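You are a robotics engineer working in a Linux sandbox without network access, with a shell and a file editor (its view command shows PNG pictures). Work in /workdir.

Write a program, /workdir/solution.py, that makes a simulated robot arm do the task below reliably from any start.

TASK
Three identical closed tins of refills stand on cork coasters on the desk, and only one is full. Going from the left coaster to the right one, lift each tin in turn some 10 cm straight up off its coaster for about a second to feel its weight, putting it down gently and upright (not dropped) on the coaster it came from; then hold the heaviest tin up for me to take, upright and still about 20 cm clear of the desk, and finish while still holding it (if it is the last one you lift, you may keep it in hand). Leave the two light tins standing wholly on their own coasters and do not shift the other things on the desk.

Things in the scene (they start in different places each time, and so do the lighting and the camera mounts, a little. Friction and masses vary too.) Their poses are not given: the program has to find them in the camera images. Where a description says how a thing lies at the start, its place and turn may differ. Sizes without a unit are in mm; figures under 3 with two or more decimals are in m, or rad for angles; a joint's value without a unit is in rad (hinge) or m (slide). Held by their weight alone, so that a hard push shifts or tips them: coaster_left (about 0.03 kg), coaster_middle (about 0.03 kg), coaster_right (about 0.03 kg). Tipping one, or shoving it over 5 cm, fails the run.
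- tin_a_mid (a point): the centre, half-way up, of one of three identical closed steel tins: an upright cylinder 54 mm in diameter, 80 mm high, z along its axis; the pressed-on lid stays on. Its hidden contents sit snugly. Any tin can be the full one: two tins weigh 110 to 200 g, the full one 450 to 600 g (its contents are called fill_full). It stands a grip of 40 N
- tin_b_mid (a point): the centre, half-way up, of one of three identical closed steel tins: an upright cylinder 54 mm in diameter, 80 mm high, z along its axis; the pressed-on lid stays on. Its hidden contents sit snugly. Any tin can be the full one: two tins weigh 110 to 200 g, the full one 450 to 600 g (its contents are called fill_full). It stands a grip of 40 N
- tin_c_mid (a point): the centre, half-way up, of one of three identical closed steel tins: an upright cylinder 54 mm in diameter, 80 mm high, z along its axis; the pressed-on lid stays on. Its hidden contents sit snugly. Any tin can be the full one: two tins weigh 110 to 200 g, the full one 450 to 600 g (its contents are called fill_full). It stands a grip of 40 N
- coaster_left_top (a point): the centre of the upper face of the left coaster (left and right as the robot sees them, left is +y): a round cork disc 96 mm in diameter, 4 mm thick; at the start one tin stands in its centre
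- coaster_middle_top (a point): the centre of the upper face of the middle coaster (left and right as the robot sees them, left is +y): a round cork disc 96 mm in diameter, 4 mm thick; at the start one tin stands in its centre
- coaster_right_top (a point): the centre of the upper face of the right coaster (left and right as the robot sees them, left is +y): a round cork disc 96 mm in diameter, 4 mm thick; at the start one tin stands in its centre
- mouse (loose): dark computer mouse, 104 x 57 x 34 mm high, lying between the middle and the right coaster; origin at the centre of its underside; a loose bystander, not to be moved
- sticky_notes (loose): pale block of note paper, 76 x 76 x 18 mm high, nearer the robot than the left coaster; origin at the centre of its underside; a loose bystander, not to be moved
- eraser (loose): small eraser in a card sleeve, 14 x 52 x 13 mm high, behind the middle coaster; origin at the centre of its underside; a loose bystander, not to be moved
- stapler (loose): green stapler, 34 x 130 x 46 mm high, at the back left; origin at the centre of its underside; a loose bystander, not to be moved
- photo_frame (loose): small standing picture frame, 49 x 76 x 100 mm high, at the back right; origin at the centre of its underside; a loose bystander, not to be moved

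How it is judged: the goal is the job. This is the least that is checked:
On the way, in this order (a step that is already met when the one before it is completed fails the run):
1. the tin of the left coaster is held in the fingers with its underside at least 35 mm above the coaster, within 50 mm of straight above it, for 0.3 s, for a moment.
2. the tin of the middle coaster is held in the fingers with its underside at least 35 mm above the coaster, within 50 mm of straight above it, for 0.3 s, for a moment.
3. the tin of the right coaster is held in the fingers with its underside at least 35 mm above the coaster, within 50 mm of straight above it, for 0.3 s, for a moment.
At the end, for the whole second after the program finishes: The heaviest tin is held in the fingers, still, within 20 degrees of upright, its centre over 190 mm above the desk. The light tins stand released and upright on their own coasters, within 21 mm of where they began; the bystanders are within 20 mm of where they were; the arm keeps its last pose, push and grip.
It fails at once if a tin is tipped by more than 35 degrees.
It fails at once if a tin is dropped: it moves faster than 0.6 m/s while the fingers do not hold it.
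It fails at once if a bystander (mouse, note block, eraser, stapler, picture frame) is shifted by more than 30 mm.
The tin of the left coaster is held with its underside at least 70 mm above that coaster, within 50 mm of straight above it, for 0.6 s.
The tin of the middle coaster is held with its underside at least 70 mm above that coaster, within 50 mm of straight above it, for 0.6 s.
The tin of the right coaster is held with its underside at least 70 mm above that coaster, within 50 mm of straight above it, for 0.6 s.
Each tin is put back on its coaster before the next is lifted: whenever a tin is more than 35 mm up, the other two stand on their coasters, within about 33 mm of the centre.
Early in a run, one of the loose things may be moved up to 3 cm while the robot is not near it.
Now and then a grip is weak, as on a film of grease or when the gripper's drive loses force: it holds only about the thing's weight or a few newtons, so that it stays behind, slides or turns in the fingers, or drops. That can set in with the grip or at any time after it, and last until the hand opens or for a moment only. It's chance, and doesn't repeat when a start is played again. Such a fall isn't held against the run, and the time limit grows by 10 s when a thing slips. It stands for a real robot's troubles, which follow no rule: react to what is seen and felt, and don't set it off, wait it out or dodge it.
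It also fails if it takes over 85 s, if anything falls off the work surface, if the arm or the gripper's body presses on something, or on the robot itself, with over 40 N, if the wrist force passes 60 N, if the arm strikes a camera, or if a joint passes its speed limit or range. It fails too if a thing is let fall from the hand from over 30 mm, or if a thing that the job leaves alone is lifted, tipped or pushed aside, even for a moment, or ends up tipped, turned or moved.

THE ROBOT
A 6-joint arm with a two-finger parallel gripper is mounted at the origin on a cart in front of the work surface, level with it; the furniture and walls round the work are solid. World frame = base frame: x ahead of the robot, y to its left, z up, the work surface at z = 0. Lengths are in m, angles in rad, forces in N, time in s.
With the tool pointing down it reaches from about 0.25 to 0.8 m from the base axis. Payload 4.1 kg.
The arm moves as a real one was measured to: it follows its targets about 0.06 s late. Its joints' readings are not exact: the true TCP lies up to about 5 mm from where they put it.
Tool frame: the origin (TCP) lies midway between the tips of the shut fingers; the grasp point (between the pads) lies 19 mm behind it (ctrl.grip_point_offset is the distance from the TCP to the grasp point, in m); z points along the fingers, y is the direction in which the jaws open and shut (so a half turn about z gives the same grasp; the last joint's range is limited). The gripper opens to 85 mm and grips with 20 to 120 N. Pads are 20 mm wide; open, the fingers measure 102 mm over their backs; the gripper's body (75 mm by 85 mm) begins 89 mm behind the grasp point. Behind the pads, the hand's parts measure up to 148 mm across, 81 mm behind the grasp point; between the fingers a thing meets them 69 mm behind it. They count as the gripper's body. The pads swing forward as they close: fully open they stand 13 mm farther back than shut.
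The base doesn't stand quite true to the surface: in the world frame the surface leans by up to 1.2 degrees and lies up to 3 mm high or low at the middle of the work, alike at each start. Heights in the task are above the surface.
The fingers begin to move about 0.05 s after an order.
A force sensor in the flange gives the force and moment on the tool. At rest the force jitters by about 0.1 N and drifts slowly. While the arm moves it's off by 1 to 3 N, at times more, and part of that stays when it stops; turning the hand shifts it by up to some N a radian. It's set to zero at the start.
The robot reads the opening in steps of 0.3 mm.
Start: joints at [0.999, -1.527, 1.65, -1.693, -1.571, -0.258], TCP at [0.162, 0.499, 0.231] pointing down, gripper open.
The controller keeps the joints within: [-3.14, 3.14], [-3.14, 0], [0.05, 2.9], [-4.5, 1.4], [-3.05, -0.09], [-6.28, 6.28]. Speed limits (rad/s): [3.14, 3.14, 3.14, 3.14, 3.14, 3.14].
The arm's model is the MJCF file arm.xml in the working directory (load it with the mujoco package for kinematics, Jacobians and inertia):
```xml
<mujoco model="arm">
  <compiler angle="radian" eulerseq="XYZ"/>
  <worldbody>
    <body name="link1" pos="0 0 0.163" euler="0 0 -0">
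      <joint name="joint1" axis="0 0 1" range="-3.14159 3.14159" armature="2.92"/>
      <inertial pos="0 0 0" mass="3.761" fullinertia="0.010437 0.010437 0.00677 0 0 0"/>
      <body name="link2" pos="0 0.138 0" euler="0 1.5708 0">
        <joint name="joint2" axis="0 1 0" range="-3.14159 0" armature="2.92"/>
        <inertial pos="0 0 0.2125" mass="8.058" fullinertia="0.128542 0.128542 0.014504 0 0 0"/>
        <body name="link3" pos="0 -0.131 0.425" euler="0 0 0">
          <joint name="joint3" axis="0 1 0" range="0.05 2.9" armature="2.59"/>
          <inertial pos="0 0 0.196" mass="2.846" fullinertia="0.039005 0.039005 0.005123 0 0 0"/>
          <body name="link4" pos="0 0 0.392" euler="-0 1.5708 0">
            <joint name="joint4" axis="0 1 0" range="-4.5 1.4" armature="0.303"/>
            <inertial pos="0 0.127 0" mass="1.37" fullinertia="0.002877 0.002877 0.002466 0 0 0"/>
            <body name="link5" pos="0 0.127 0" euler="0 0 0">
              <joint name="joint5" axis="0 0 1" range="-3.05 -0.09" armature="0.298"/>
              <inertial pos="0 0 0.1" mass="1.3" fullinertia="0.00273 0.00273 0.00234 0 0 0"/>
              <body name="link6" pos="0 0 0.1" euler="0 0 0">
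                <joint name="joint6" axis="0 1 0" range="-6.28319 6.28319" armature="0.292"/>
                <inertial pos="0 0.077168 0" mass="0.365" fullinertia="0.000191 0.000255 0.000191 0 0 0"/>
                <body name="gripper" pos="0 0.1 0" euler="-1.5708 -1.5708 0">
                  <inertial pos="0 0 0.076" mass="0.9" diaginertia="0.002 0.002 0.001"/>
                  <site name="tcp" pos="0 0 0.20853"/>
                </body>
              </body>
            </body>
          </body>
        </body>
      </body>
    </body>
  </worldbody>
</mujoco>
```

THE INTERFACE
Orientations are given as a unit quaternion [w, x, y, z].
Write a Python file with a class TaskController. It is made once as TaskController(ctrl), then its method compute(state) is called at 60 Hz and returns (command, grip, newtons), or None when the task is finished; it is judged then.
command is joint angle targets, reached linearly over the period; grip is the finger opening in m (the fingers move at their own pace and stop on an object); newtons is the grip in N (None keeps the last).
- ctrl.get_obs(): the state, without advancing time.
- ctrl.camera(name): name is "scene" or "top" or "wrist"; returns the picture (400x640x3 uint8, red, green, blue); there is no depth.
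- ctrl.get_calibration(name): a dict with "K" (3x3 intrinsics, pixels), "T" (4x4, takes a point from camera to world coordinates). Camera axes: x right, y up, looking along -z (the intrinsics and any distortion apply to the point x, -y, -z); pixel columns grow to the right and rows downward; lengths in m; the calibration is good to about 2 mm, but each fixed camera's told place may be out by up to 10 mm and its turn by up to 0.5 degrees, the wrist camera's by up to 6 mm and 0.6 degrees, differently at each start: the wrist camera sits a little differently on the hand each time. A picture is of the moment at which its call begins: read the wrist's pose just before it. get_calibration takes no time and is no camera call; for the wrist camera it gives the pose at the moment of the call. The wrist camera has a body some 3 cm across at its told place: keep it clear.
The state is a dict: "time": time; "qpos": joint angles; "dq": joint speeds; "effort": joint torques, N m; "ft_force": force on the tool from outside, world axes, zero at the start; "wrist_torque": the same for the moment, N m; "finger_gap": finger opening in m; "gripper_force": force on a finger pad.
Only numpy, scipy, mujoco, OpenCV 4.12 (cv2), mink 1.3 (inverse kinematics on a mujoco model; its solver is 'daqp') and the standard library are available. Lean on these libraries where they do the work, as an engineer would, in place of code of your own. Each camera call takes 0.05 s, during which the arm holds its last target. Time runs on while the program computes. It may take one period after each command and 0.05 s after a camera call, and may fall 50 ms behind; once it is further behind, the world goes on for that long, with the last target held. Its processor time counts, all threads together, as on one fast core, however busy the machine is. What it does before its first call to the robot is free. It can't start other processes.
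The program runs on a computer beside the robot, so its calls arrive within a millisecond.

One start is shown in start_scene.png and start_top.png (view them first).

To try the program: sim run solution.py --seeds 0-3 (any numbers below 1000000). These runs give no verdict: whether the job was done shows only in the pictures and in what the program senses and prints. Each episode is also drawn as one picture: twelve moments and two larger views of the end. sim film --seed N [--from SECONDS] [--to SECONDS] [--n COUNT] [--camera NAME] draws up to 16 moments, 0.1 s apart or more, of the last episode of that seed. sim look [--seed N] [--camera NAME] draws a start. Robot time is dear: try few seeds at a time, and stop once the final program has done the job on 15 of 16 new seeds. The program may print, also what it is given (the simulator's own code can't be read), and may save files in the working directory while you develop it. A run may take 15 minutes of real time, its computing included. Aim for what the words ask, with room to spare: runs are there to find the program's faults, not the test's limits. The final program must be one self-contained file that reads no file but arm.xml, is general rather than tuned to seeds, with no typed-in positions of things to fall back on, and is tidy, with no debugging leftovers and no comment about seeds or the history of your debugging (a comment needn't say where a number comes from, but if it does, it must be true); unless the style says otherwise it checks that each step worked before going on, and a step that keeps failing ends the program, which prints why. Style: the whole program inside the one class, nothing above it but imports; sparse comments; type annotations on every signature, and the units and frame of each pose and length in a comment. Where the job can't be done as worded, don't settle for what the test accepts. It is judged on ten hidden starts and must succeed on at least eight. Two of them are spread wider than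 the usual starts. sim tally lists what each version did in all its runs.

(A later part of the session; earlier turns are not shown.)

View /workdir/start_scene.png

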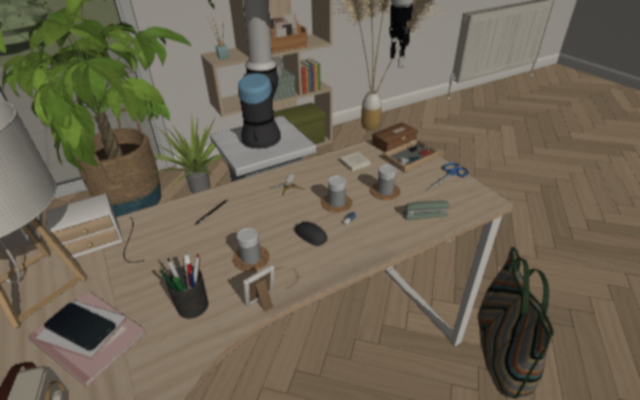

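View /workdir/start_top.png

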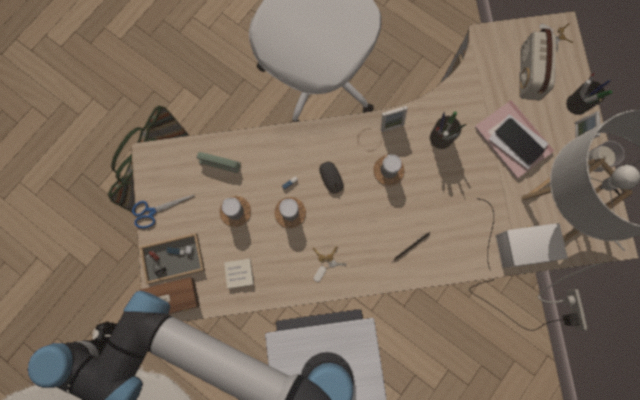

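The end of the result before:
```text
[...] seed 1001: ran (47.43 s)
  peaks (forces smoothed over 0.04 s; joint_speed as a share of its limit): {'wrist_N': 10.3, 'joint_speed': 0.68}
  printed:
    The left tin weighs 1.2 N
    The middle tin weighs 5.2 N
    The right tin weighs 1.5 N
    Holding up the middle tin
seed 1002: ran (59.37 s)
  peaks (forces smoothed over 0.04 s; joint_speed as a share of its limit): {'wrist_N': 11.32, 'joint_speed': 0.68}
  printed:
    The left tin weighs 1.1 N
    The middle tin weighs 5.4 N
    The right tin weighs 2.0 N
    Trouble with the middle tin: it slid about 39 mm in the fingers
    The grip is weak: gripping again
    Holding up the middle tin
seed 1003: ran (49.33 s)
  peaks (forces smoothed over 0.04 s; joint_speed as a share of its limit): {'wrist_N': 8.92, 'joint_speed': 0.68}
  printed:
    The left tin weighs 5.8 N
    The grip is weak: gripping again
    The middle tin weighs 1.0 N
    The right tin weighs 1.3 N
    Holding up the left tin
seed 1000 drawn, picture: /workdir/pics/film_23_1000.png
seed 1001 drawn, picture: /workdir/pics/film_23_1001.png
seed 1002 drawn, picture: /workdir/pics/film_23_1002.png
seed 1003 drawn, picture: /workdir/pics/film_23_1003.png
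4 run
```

```bash
cd /workdir; cat > dev/ends.py <<'E'
import sys,glob,cv2,numpy as np
r=[]
for s in sys.argv[1:]:
    im=cv2.imread(sorted(glob.glob(f'pics/film_*_{s}.png'))[-1])
    r.append(np.hstack([cv2.resize(im[60:210,40:260],(660,450),interpolation=cv2.INTER_CUBIC)[:,110:610],cv2.resize(im[510:660,940:1160],(660,450),interpolation=cv2.INTER_CUBIC)[:,110:610],im[675:1125,100:450],im[675:1125,680:1130]]))
cv2.imwrite('m.png',np.vstack(r))
E
python3 dev/ends.py 1000 1001 1002 1003; sim run solution.py --seeds 1004-1007
```

View /workdir/m.png

```text
seed 1004: ran (35.8 s)
  peaks (forces smoothed over 0.04 s; joint_speed as a share of its limit): {'wrist_N': 10.02, 'joint_speed': 0.69}
  printed:
    The left tin weighs 1.7 N
    The middle tin weighs 2.2 N
    The right tin weighs 6.5 N
    Holding up the right tin
seed 1005: ran (49.63 s)
  peaks (forces smoothed over 0.04 s; joint_speed as a share of its limit): {'wrist_N': 10.14, 'joint_speed': 0.67}
  printed:
    The left tin weighs 0.9 N
    The middle tin weighs 5.3 N
    The right tin weighs 2.3 N
    The grip is weak: gripping again
    Holding up the middle tin
seed 1006: ran (47.88 s)
  peaks (forces smoothed over 0.04 s; joint_speed as a share of its limit): {'wrist_N': 9.87, 'joint_speed': 0.69}
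  printed:
    The left tin weighs 5.6 N
    The middle tin weighs 1.5 N
    The right tin weighs 1.7 N
    Holding up the left tin
seed 1007: ran (36.65 s)
  peaks (forces smoothed over 0.04 s; joint_speed as a share of its limit): {'wrist_N': 14.34, 'joint_speed': 0.68}
  printed:
    The left tin weighs 2.2 N
    The middle tin weighs 2.0 N
    The right tin weighs 5.5 N
    Holding up the right tin
seed 1004 drawn, picture: /workdir/pics/film_27_1004.png
seed 1005 drawn, picture: /workdir/pics/film_27_1005.png
seed 1006 drawn, picture: /workdir/pics/film_27_1006.png
seed 1007 drawn, picture: /workdir/pics/film_27_1007.png
4 run
```

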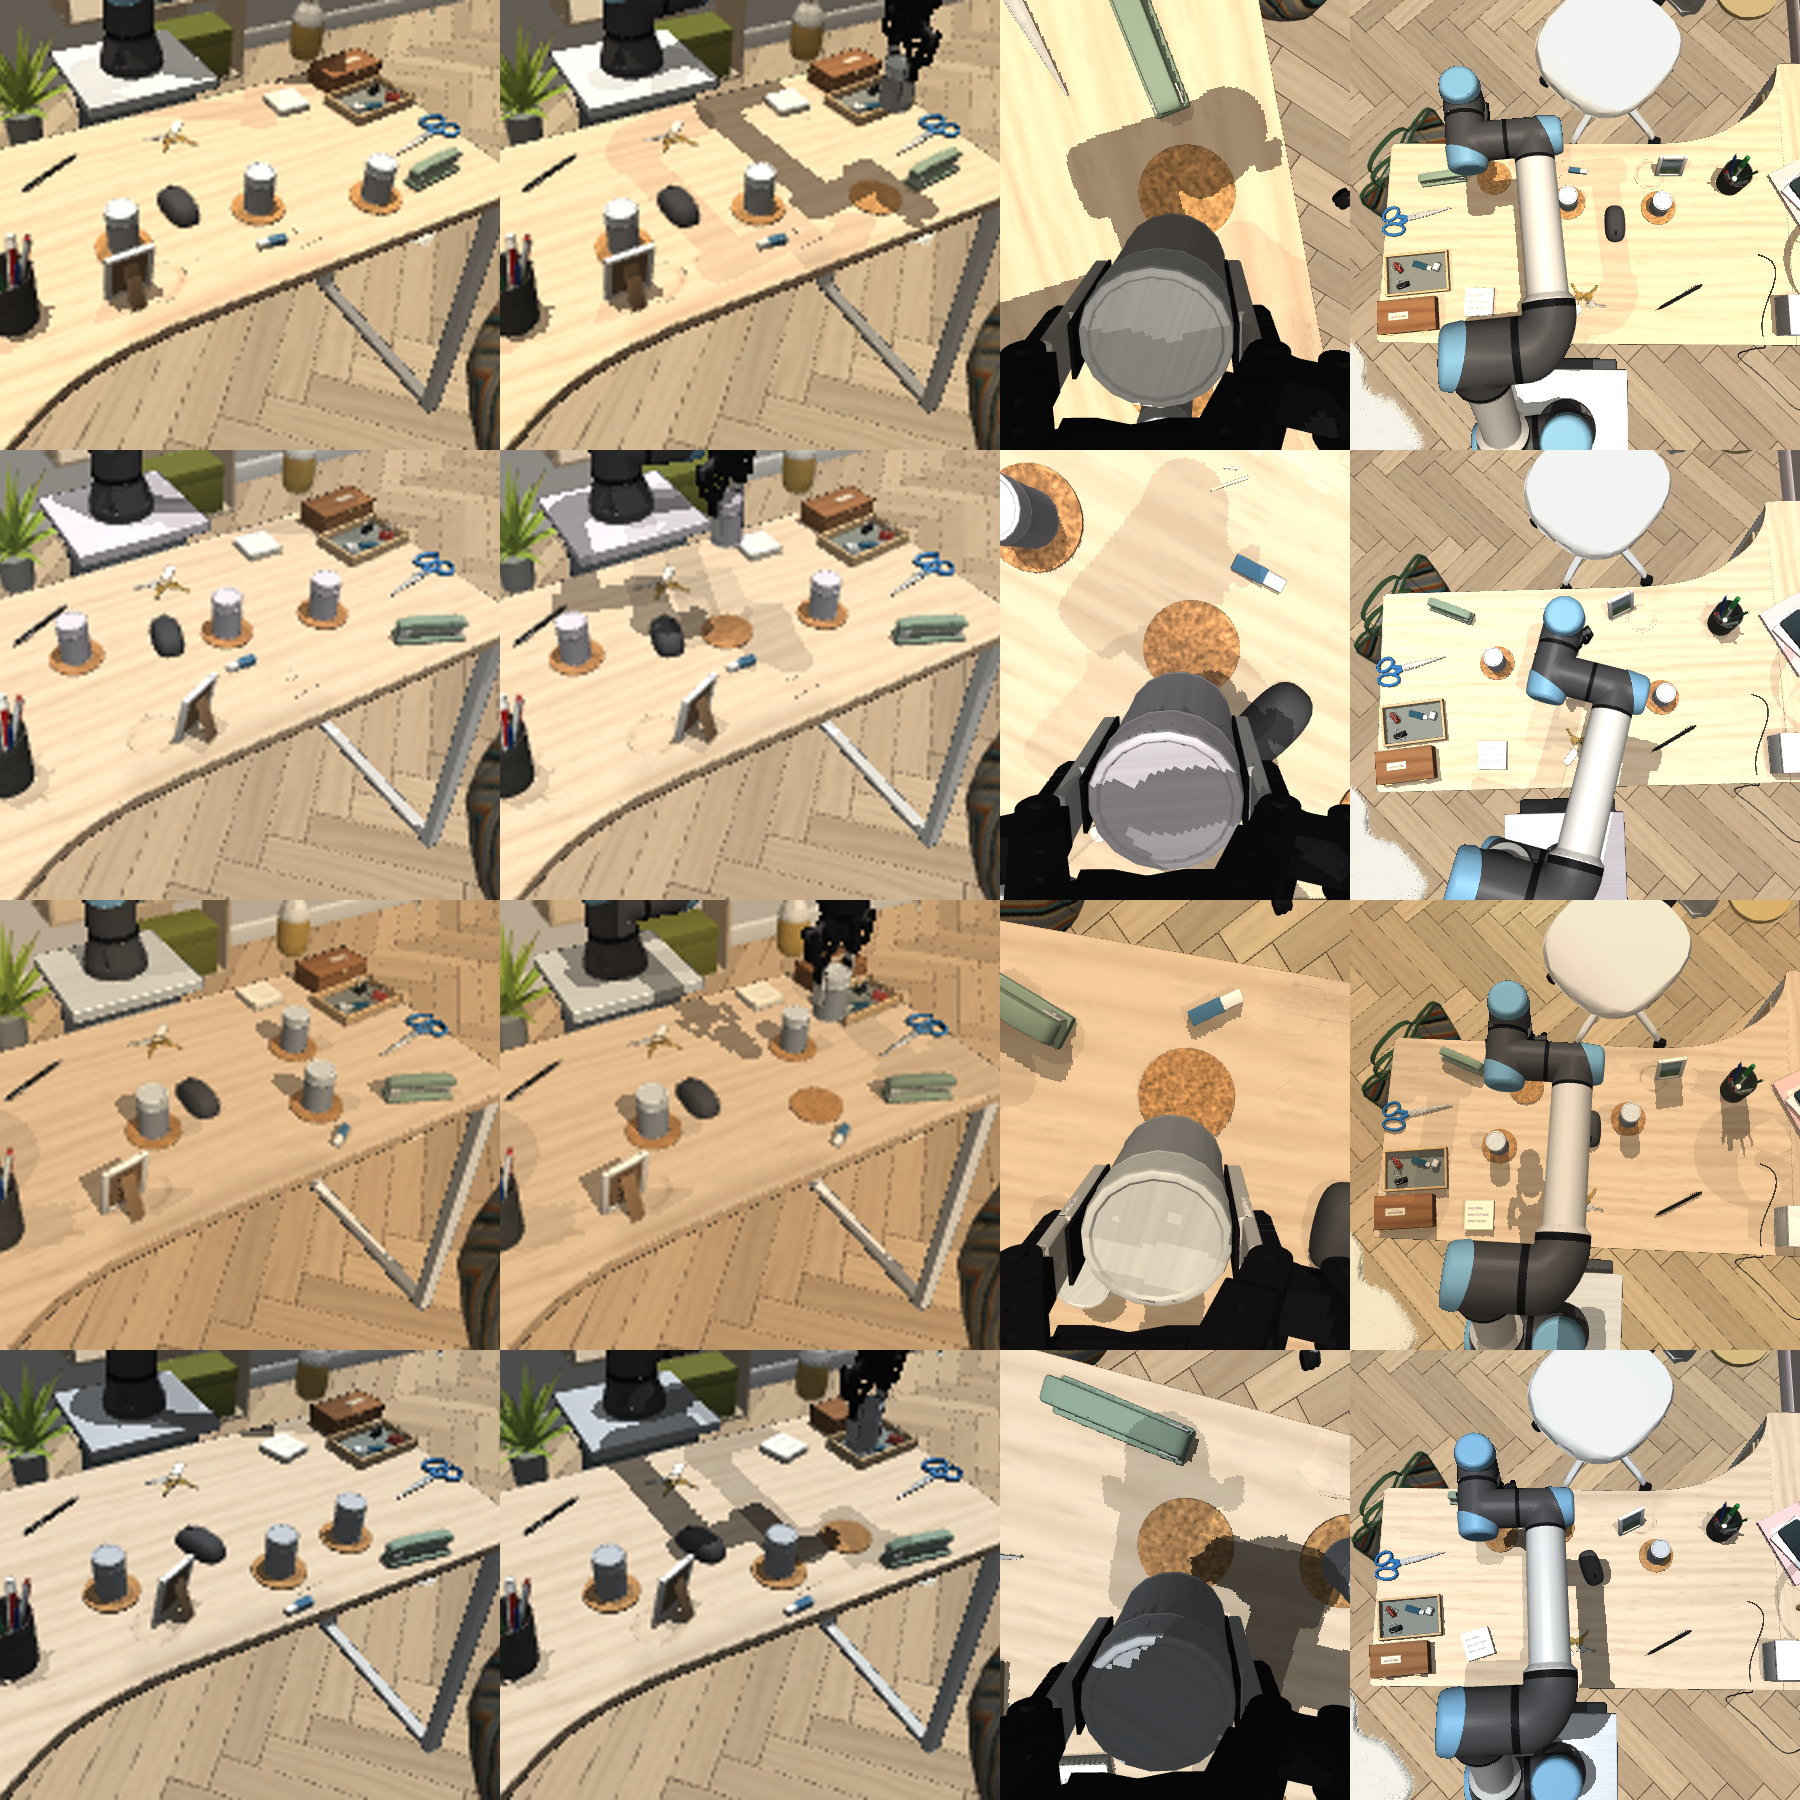

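```bash
cd /workdir; python3 dev/ends.py 1004 1005 1006 1007; cp m.png m1.png; sim run solution.py --seeds 1008-1011; python3 dev/ends.py 1008 1009 1010 1011
```

View /workdir/m1.png

View /workdir/m.png

```text
seed 1008: ran (36.38 s)
  peaks (forces smoothed over 0.04 s; joint_speed as a share of its limit): {'wrist_N': 11.79, 'joint_speed': 0.7}
  printed:
    The left tin weighs 1.5 N
    The middle tin weighs 1.2 N
    The right tin weighs 5.6 N
    Holding up the right tin
seed 1009: ran (37.93 s)
  peaks (forces smoothed over 0.04 s; joint_speed as a share of its limit): {'wrist_N': 11.73, 'joint_speed': 0.67}
  printed:
    The grip is weak: gripping again
    The left tin weighs 1.6 N
    The middle tin weighs 1.7 N
    The right tin weighs 5.0 N
    Holding up the right tin
seed 1010: ran (47.15 s)
  peaks (forces smoothed over 0.04 s; joint_speed as a share of its limit): {'wrist_N': 10.88, 'joint_speed': 0.69}
  printed:
    The left tin weighs 2.0 N
    The middle tin weighs 5.4 N
    The right tin weighs 1.4 N
    Holding up the middle tin
seed 1011: ran (40.1 s)
  peaks (forces smoothed over 0.04 s; joint_speed as a share of its limit): {'wrist_N': 15.23, 'joint_speed': 0.71}
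  printed:
    The left tin weighs 1.7 N
    The middle tin weighs 1.5 N
    The right tin weighs 5.1 N
    Holding up the right tin
seed 1008 drawn, picture: /workdir/pics/film_31_1008.png
seed 1009 drawn, picture: /workdir/pics/film_31_1009.png
seed 1010 drawn, picture: /workdir/pics/film_31_1010.png
seed 1011 drawn, picture: /workdir/pics/film_31_1011.png
4 run
```

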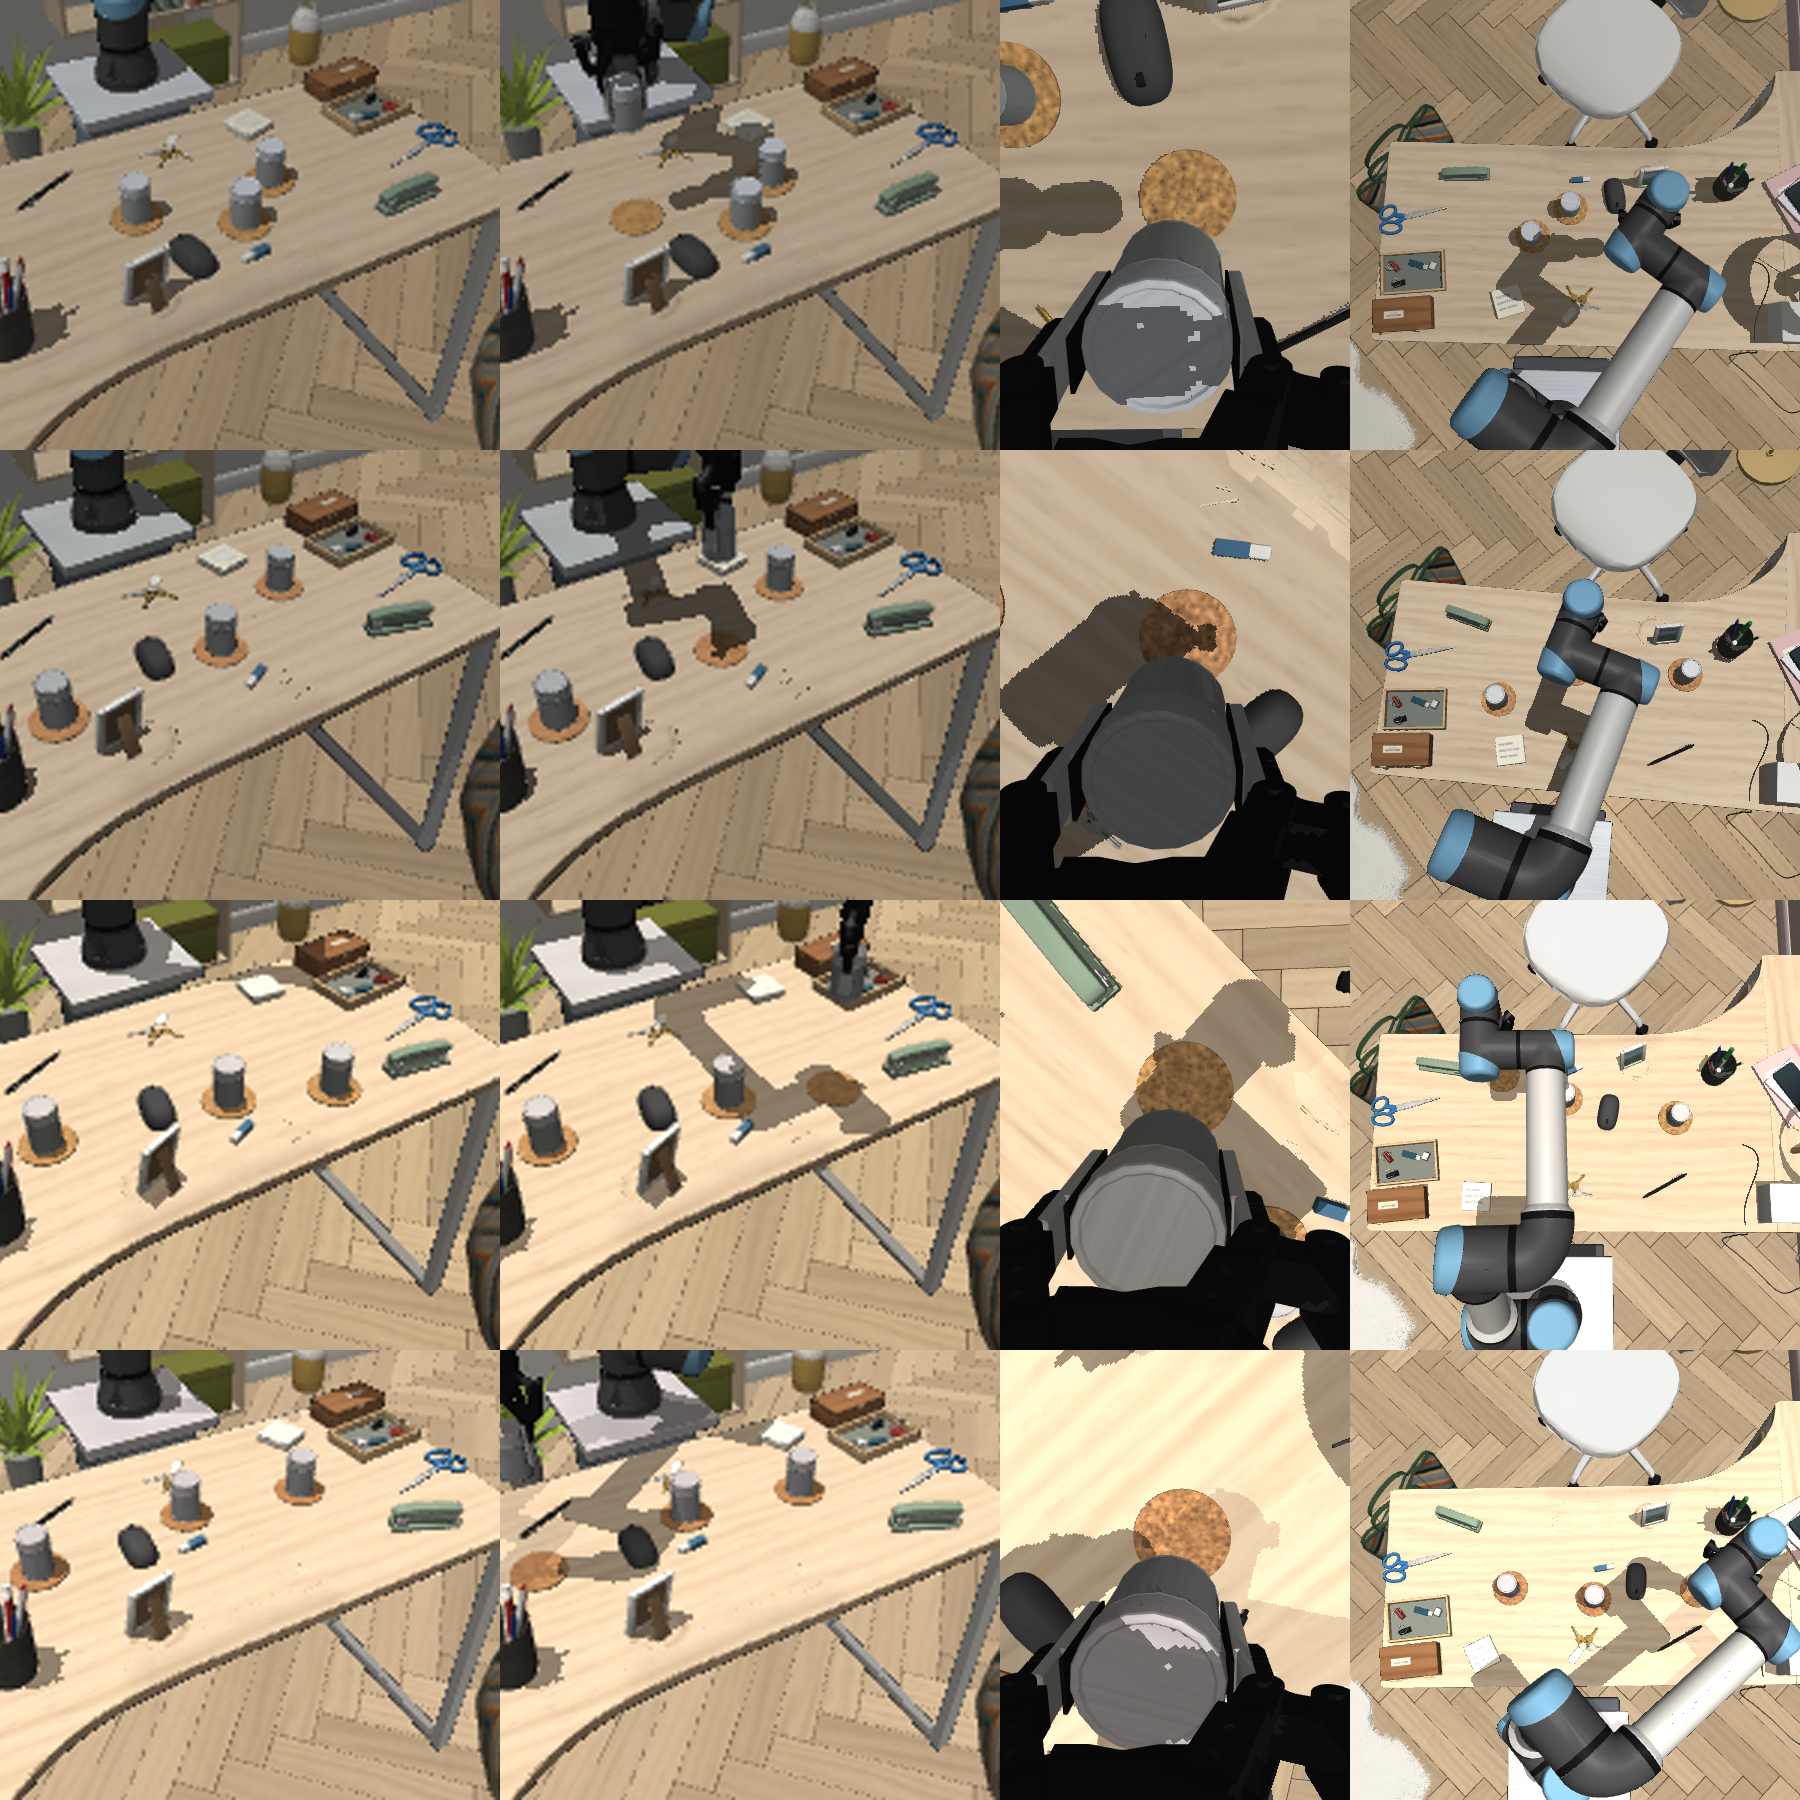

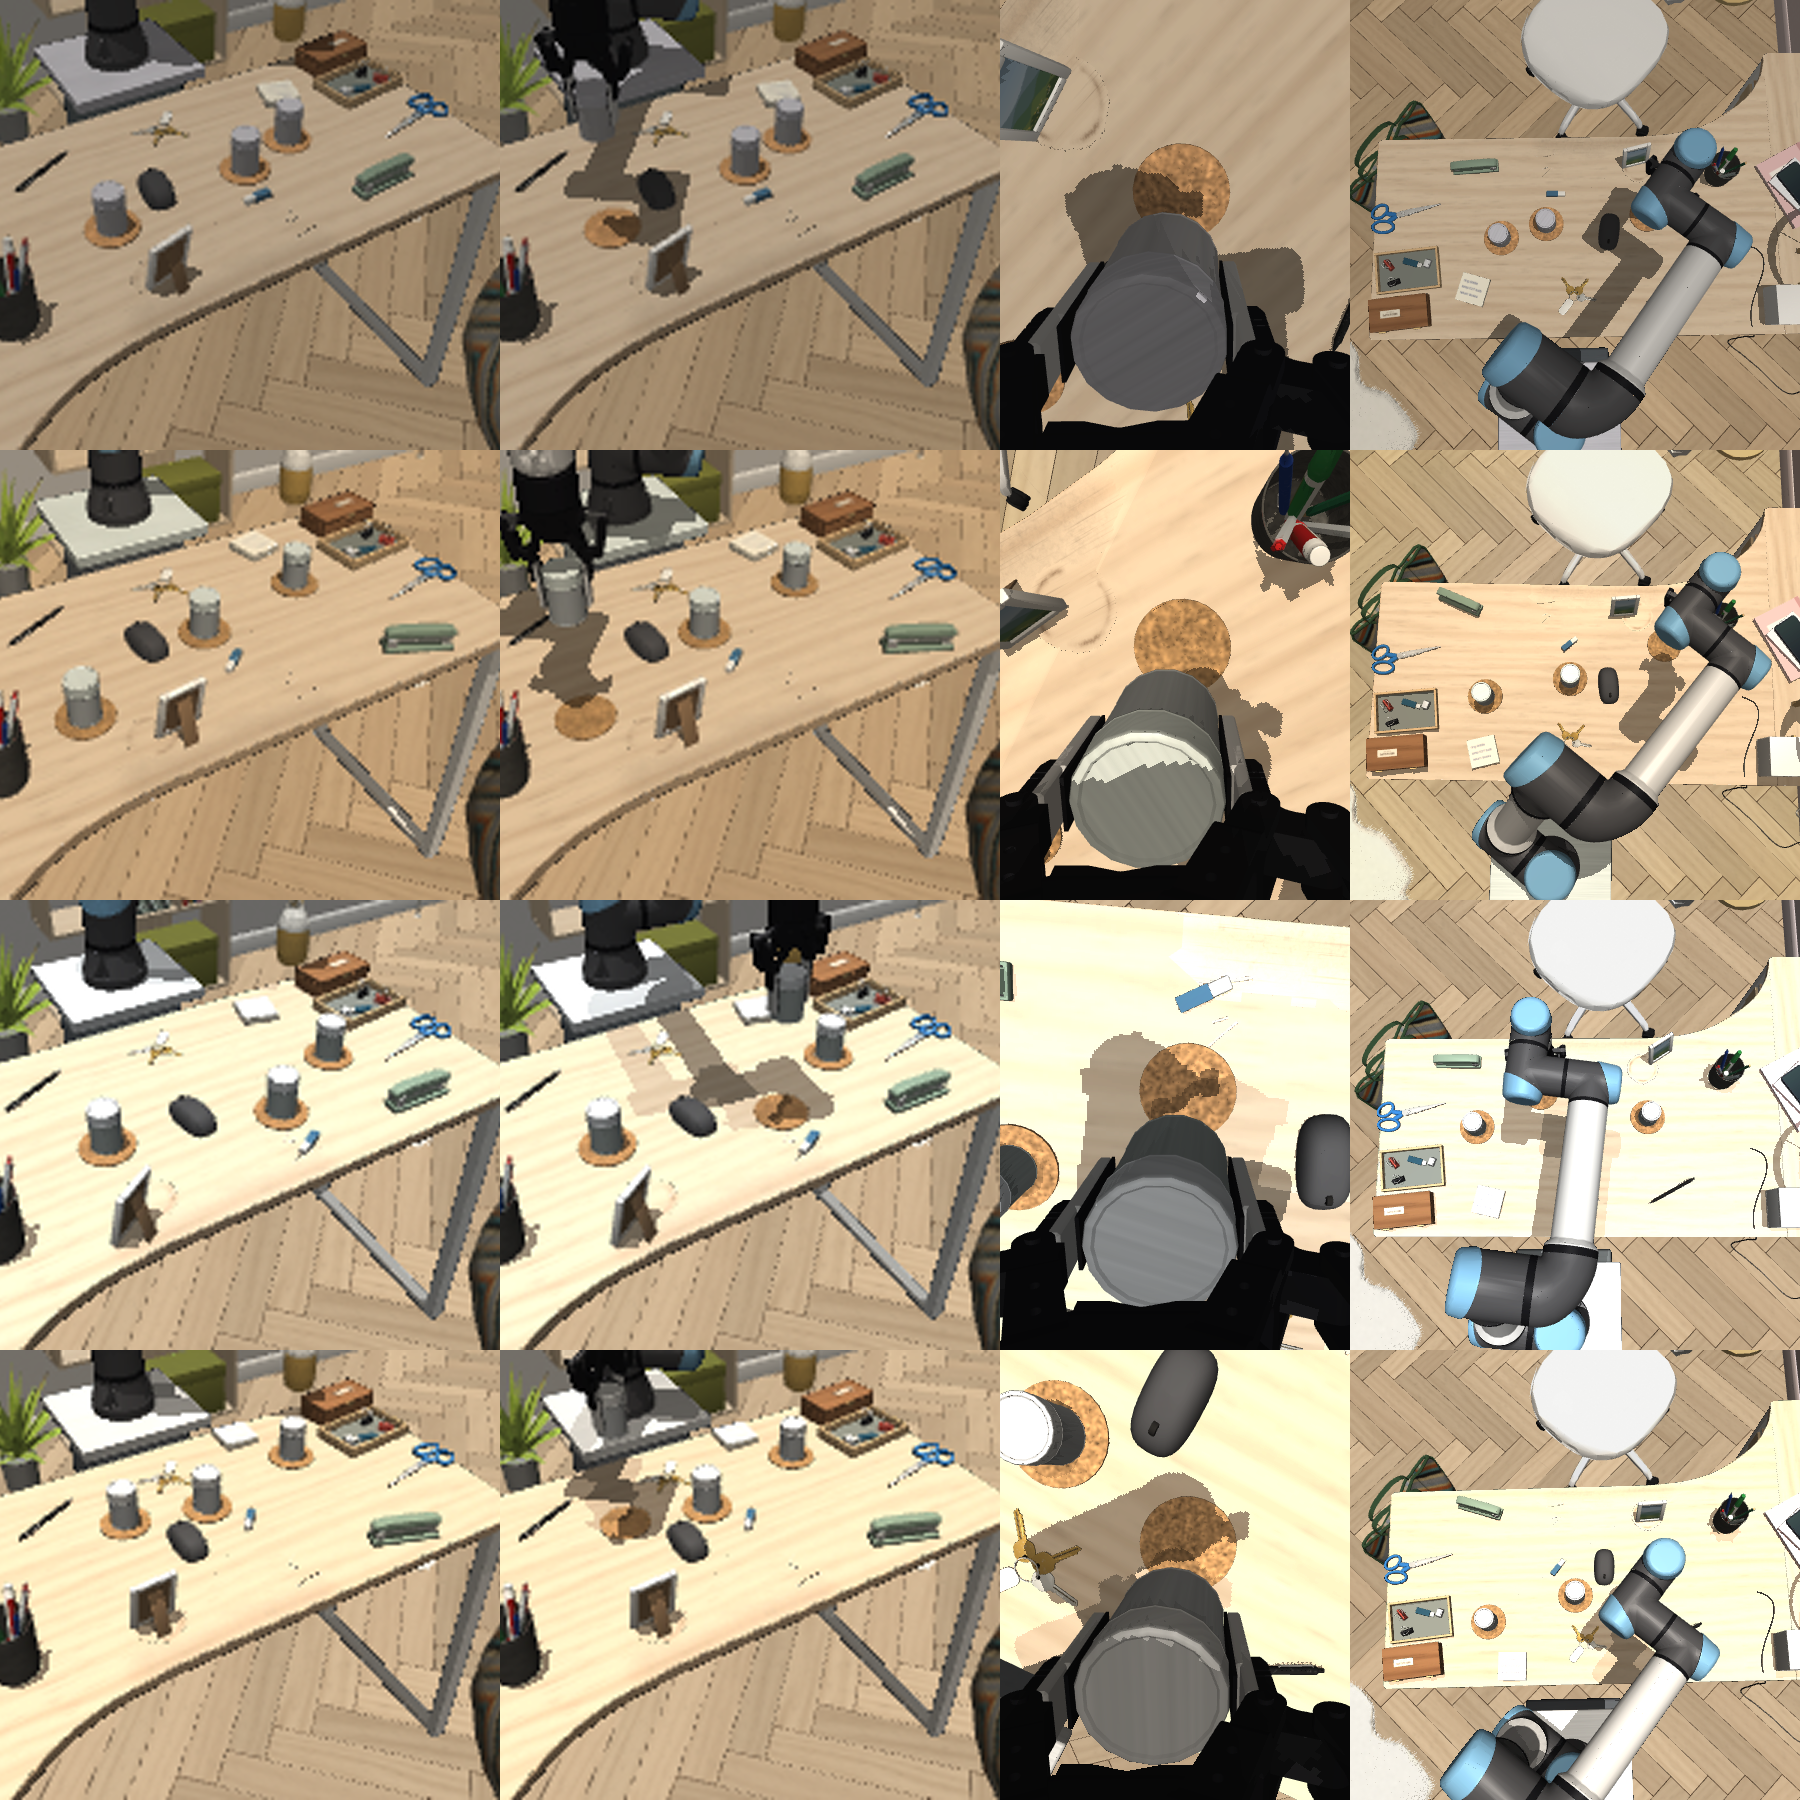

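```bash
cd /workdir; sim run solution.py --seeds 1012-1015; python3 dev/ends.py 1012 1013 1014 1015; sim tally
```

View /workdir/m.png

```text
seed 1012: ran (49.33 s)
  peaks (forces smoothed over 0.04 s; joint_speed as a share of its limit): {'wrist_N': 12.23, 'joint_speed': 0.7}
  printed:
    The left tin weighs 2.2 N
    The middle tin weighs 5.5 N
    The right tin weighs 1.1 N
    Holding up the middle tin
seed 1013: ran (47.08 s)
  peaks (forces smoothed over 0.04 s; joint_speed as a share of its limit): {'wrist_N': 8.6, 'joint_speed': 0.69}
  printed:
    The left tin weighs 2.2 N
    The middle tin weighs 6.3 N
    The right tin weighs 1.0 N
    Holding up the middle tin
seed 1014: ran (37.42 s)
  peaks (forces smoothed over 0.04 s; joint_speed as a share of its limit): {'wrist_N': 12.44, 'joint_speed': 0.7}
  printed:
    The grip is weak: gripping again
    The left tin weighs 2.4 N
    The middle tin weighs 2.5 N
    The right tin weighs 6.0 N
    Holding up the right tin
seed 1015: ran (39.08 s)
  peaks (forces smoothed over 0.04 s; joint_speed as a share of its limit): {'wrist_N': 9.89, 'joint_speed': 0.7}
  printed:
    The left tin weighs 1.2 N
    The middle tin weighs 1.9 N
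    The right tin weighs 5.0 N
    Holding up the right tin
seed 1012 drawn, picture: /workdir/pics/film_35_1012.png
seed 1013 drawn, picture: /workdir/pics/film_35_1013.png
seed 1014 drawn, picture: /workdir/pics/film_35_1014.png
seed 1015 drawn, picture: /workdir/pics/film_35_1015.png
4 run
versions 1-5: 8 runs
version 6, logged.py: 1 runs, on seeds 33; peak wrist force 0 N, highest fall 0 mm, largest shift of a thing to be left alone 0 mm
version 7, logged.py: 1 runs, on seeds 5; peak wrist force 10 N, highest fall 2 mm, largest shift of a thing to be left alone 1 mm
version 8, logged.py: 1 runs, on seeds 33; peak wrist force 9 N, highest fall 2 mm, largest shift of a thing to be left alone 0 mm
version 9, logged.py: 1 runs, on seeds 10; peak wrist force 12 N, highest fall 2 mm, largest shift of a thing to be left alone 1 mm
version 10, logged.py: 1 runs, on seeds 14; peak wrist force 8 N, highest fall 2 mm, largest shift of a thing to be left alone 0 mm
version 11, logged.py: 1 runs, on seeds 20; peak wrist force 14 N, highest fall 2 mm, largest shift of a thing to be left alone 0 mm
version 12, logged.py: 1 runs, on seeds 24; peak wrist force 9 N, highest fall 2 mm, largest shift of a thing to be left alone 1 mm
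version 13, logged.py: 1 runs, on seeds 28; peak wrist force 15 N, highest fall 2 mm, largest shift of a thing to be left alone 1 mm
version 14, logged.py: 1 runs, on seeds 39; peak wrist force 10 N, highest fall 2 mm, largest shift of a thing to be left alone 0 mm
version 15, logged.py: 1 runs, on seeds 24; peak wrist force 9 N, highest fall 2 mm, largest shift of a thing to be left alone 24 mm
version 16, logged.py: 1 runs, on seeds 24; peak wrist force 9 N, highest fall 145 mm, largest shift of a thing to be left alone 1 mm
version 17, solution.py as it stands: 16 runs, on seeds 1000-1015; peak wrist force 15 N, highest fall 2 mm, largest shift of a thing to be left alone 2 mm
```

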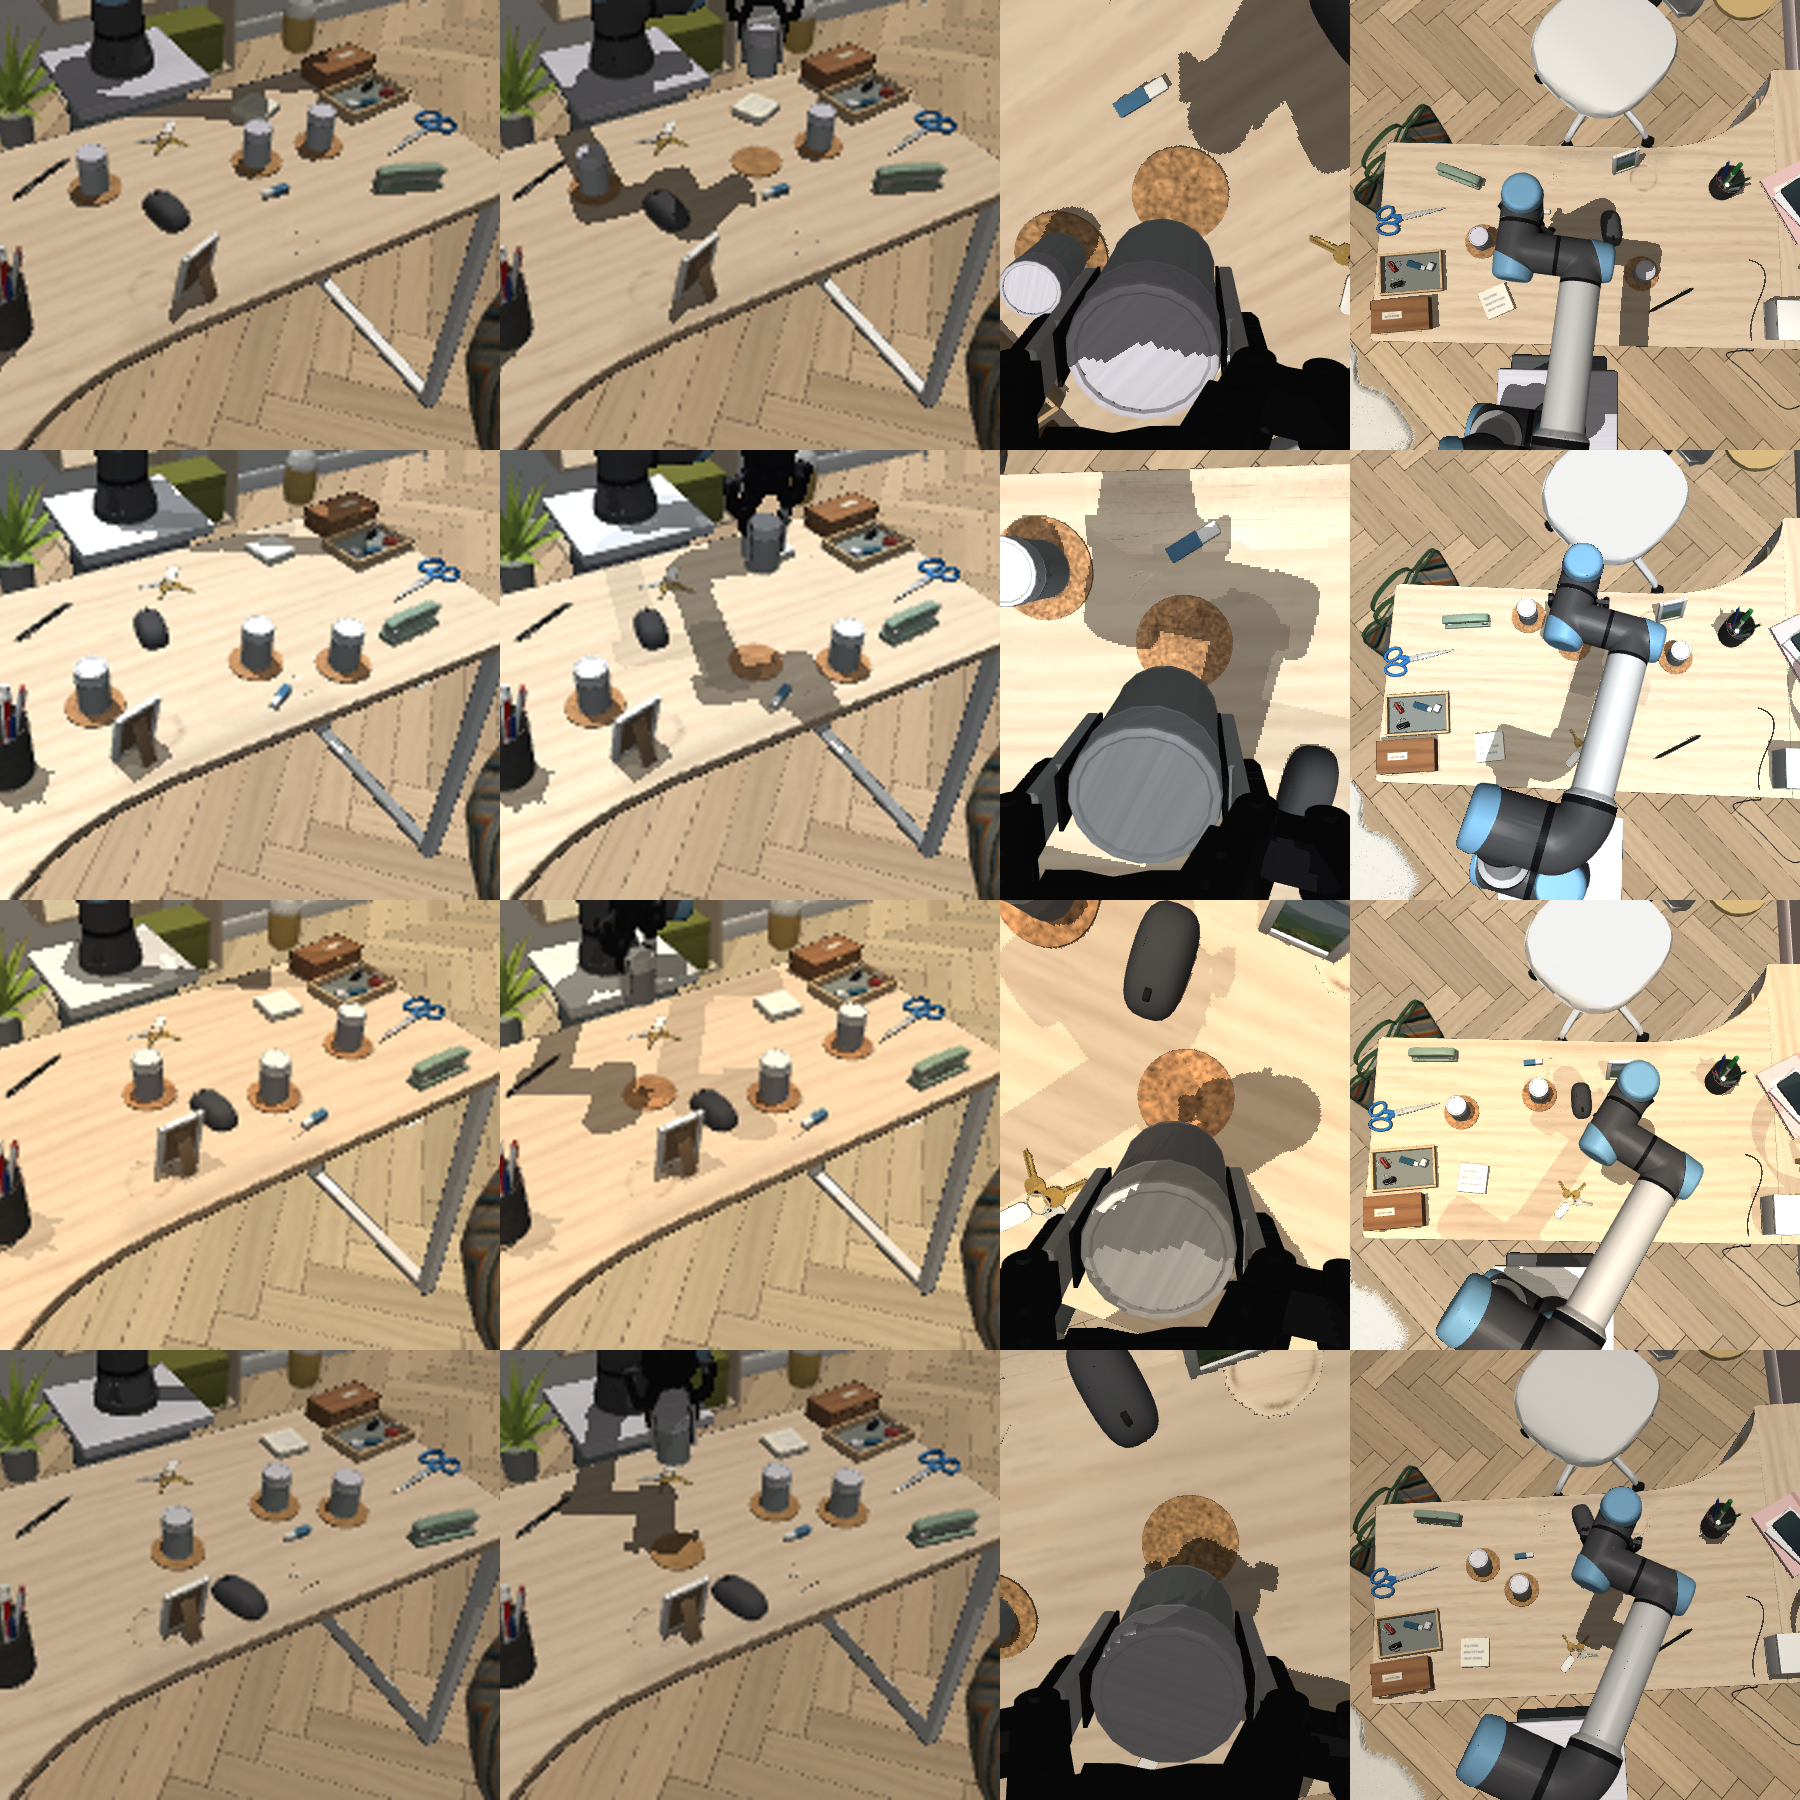

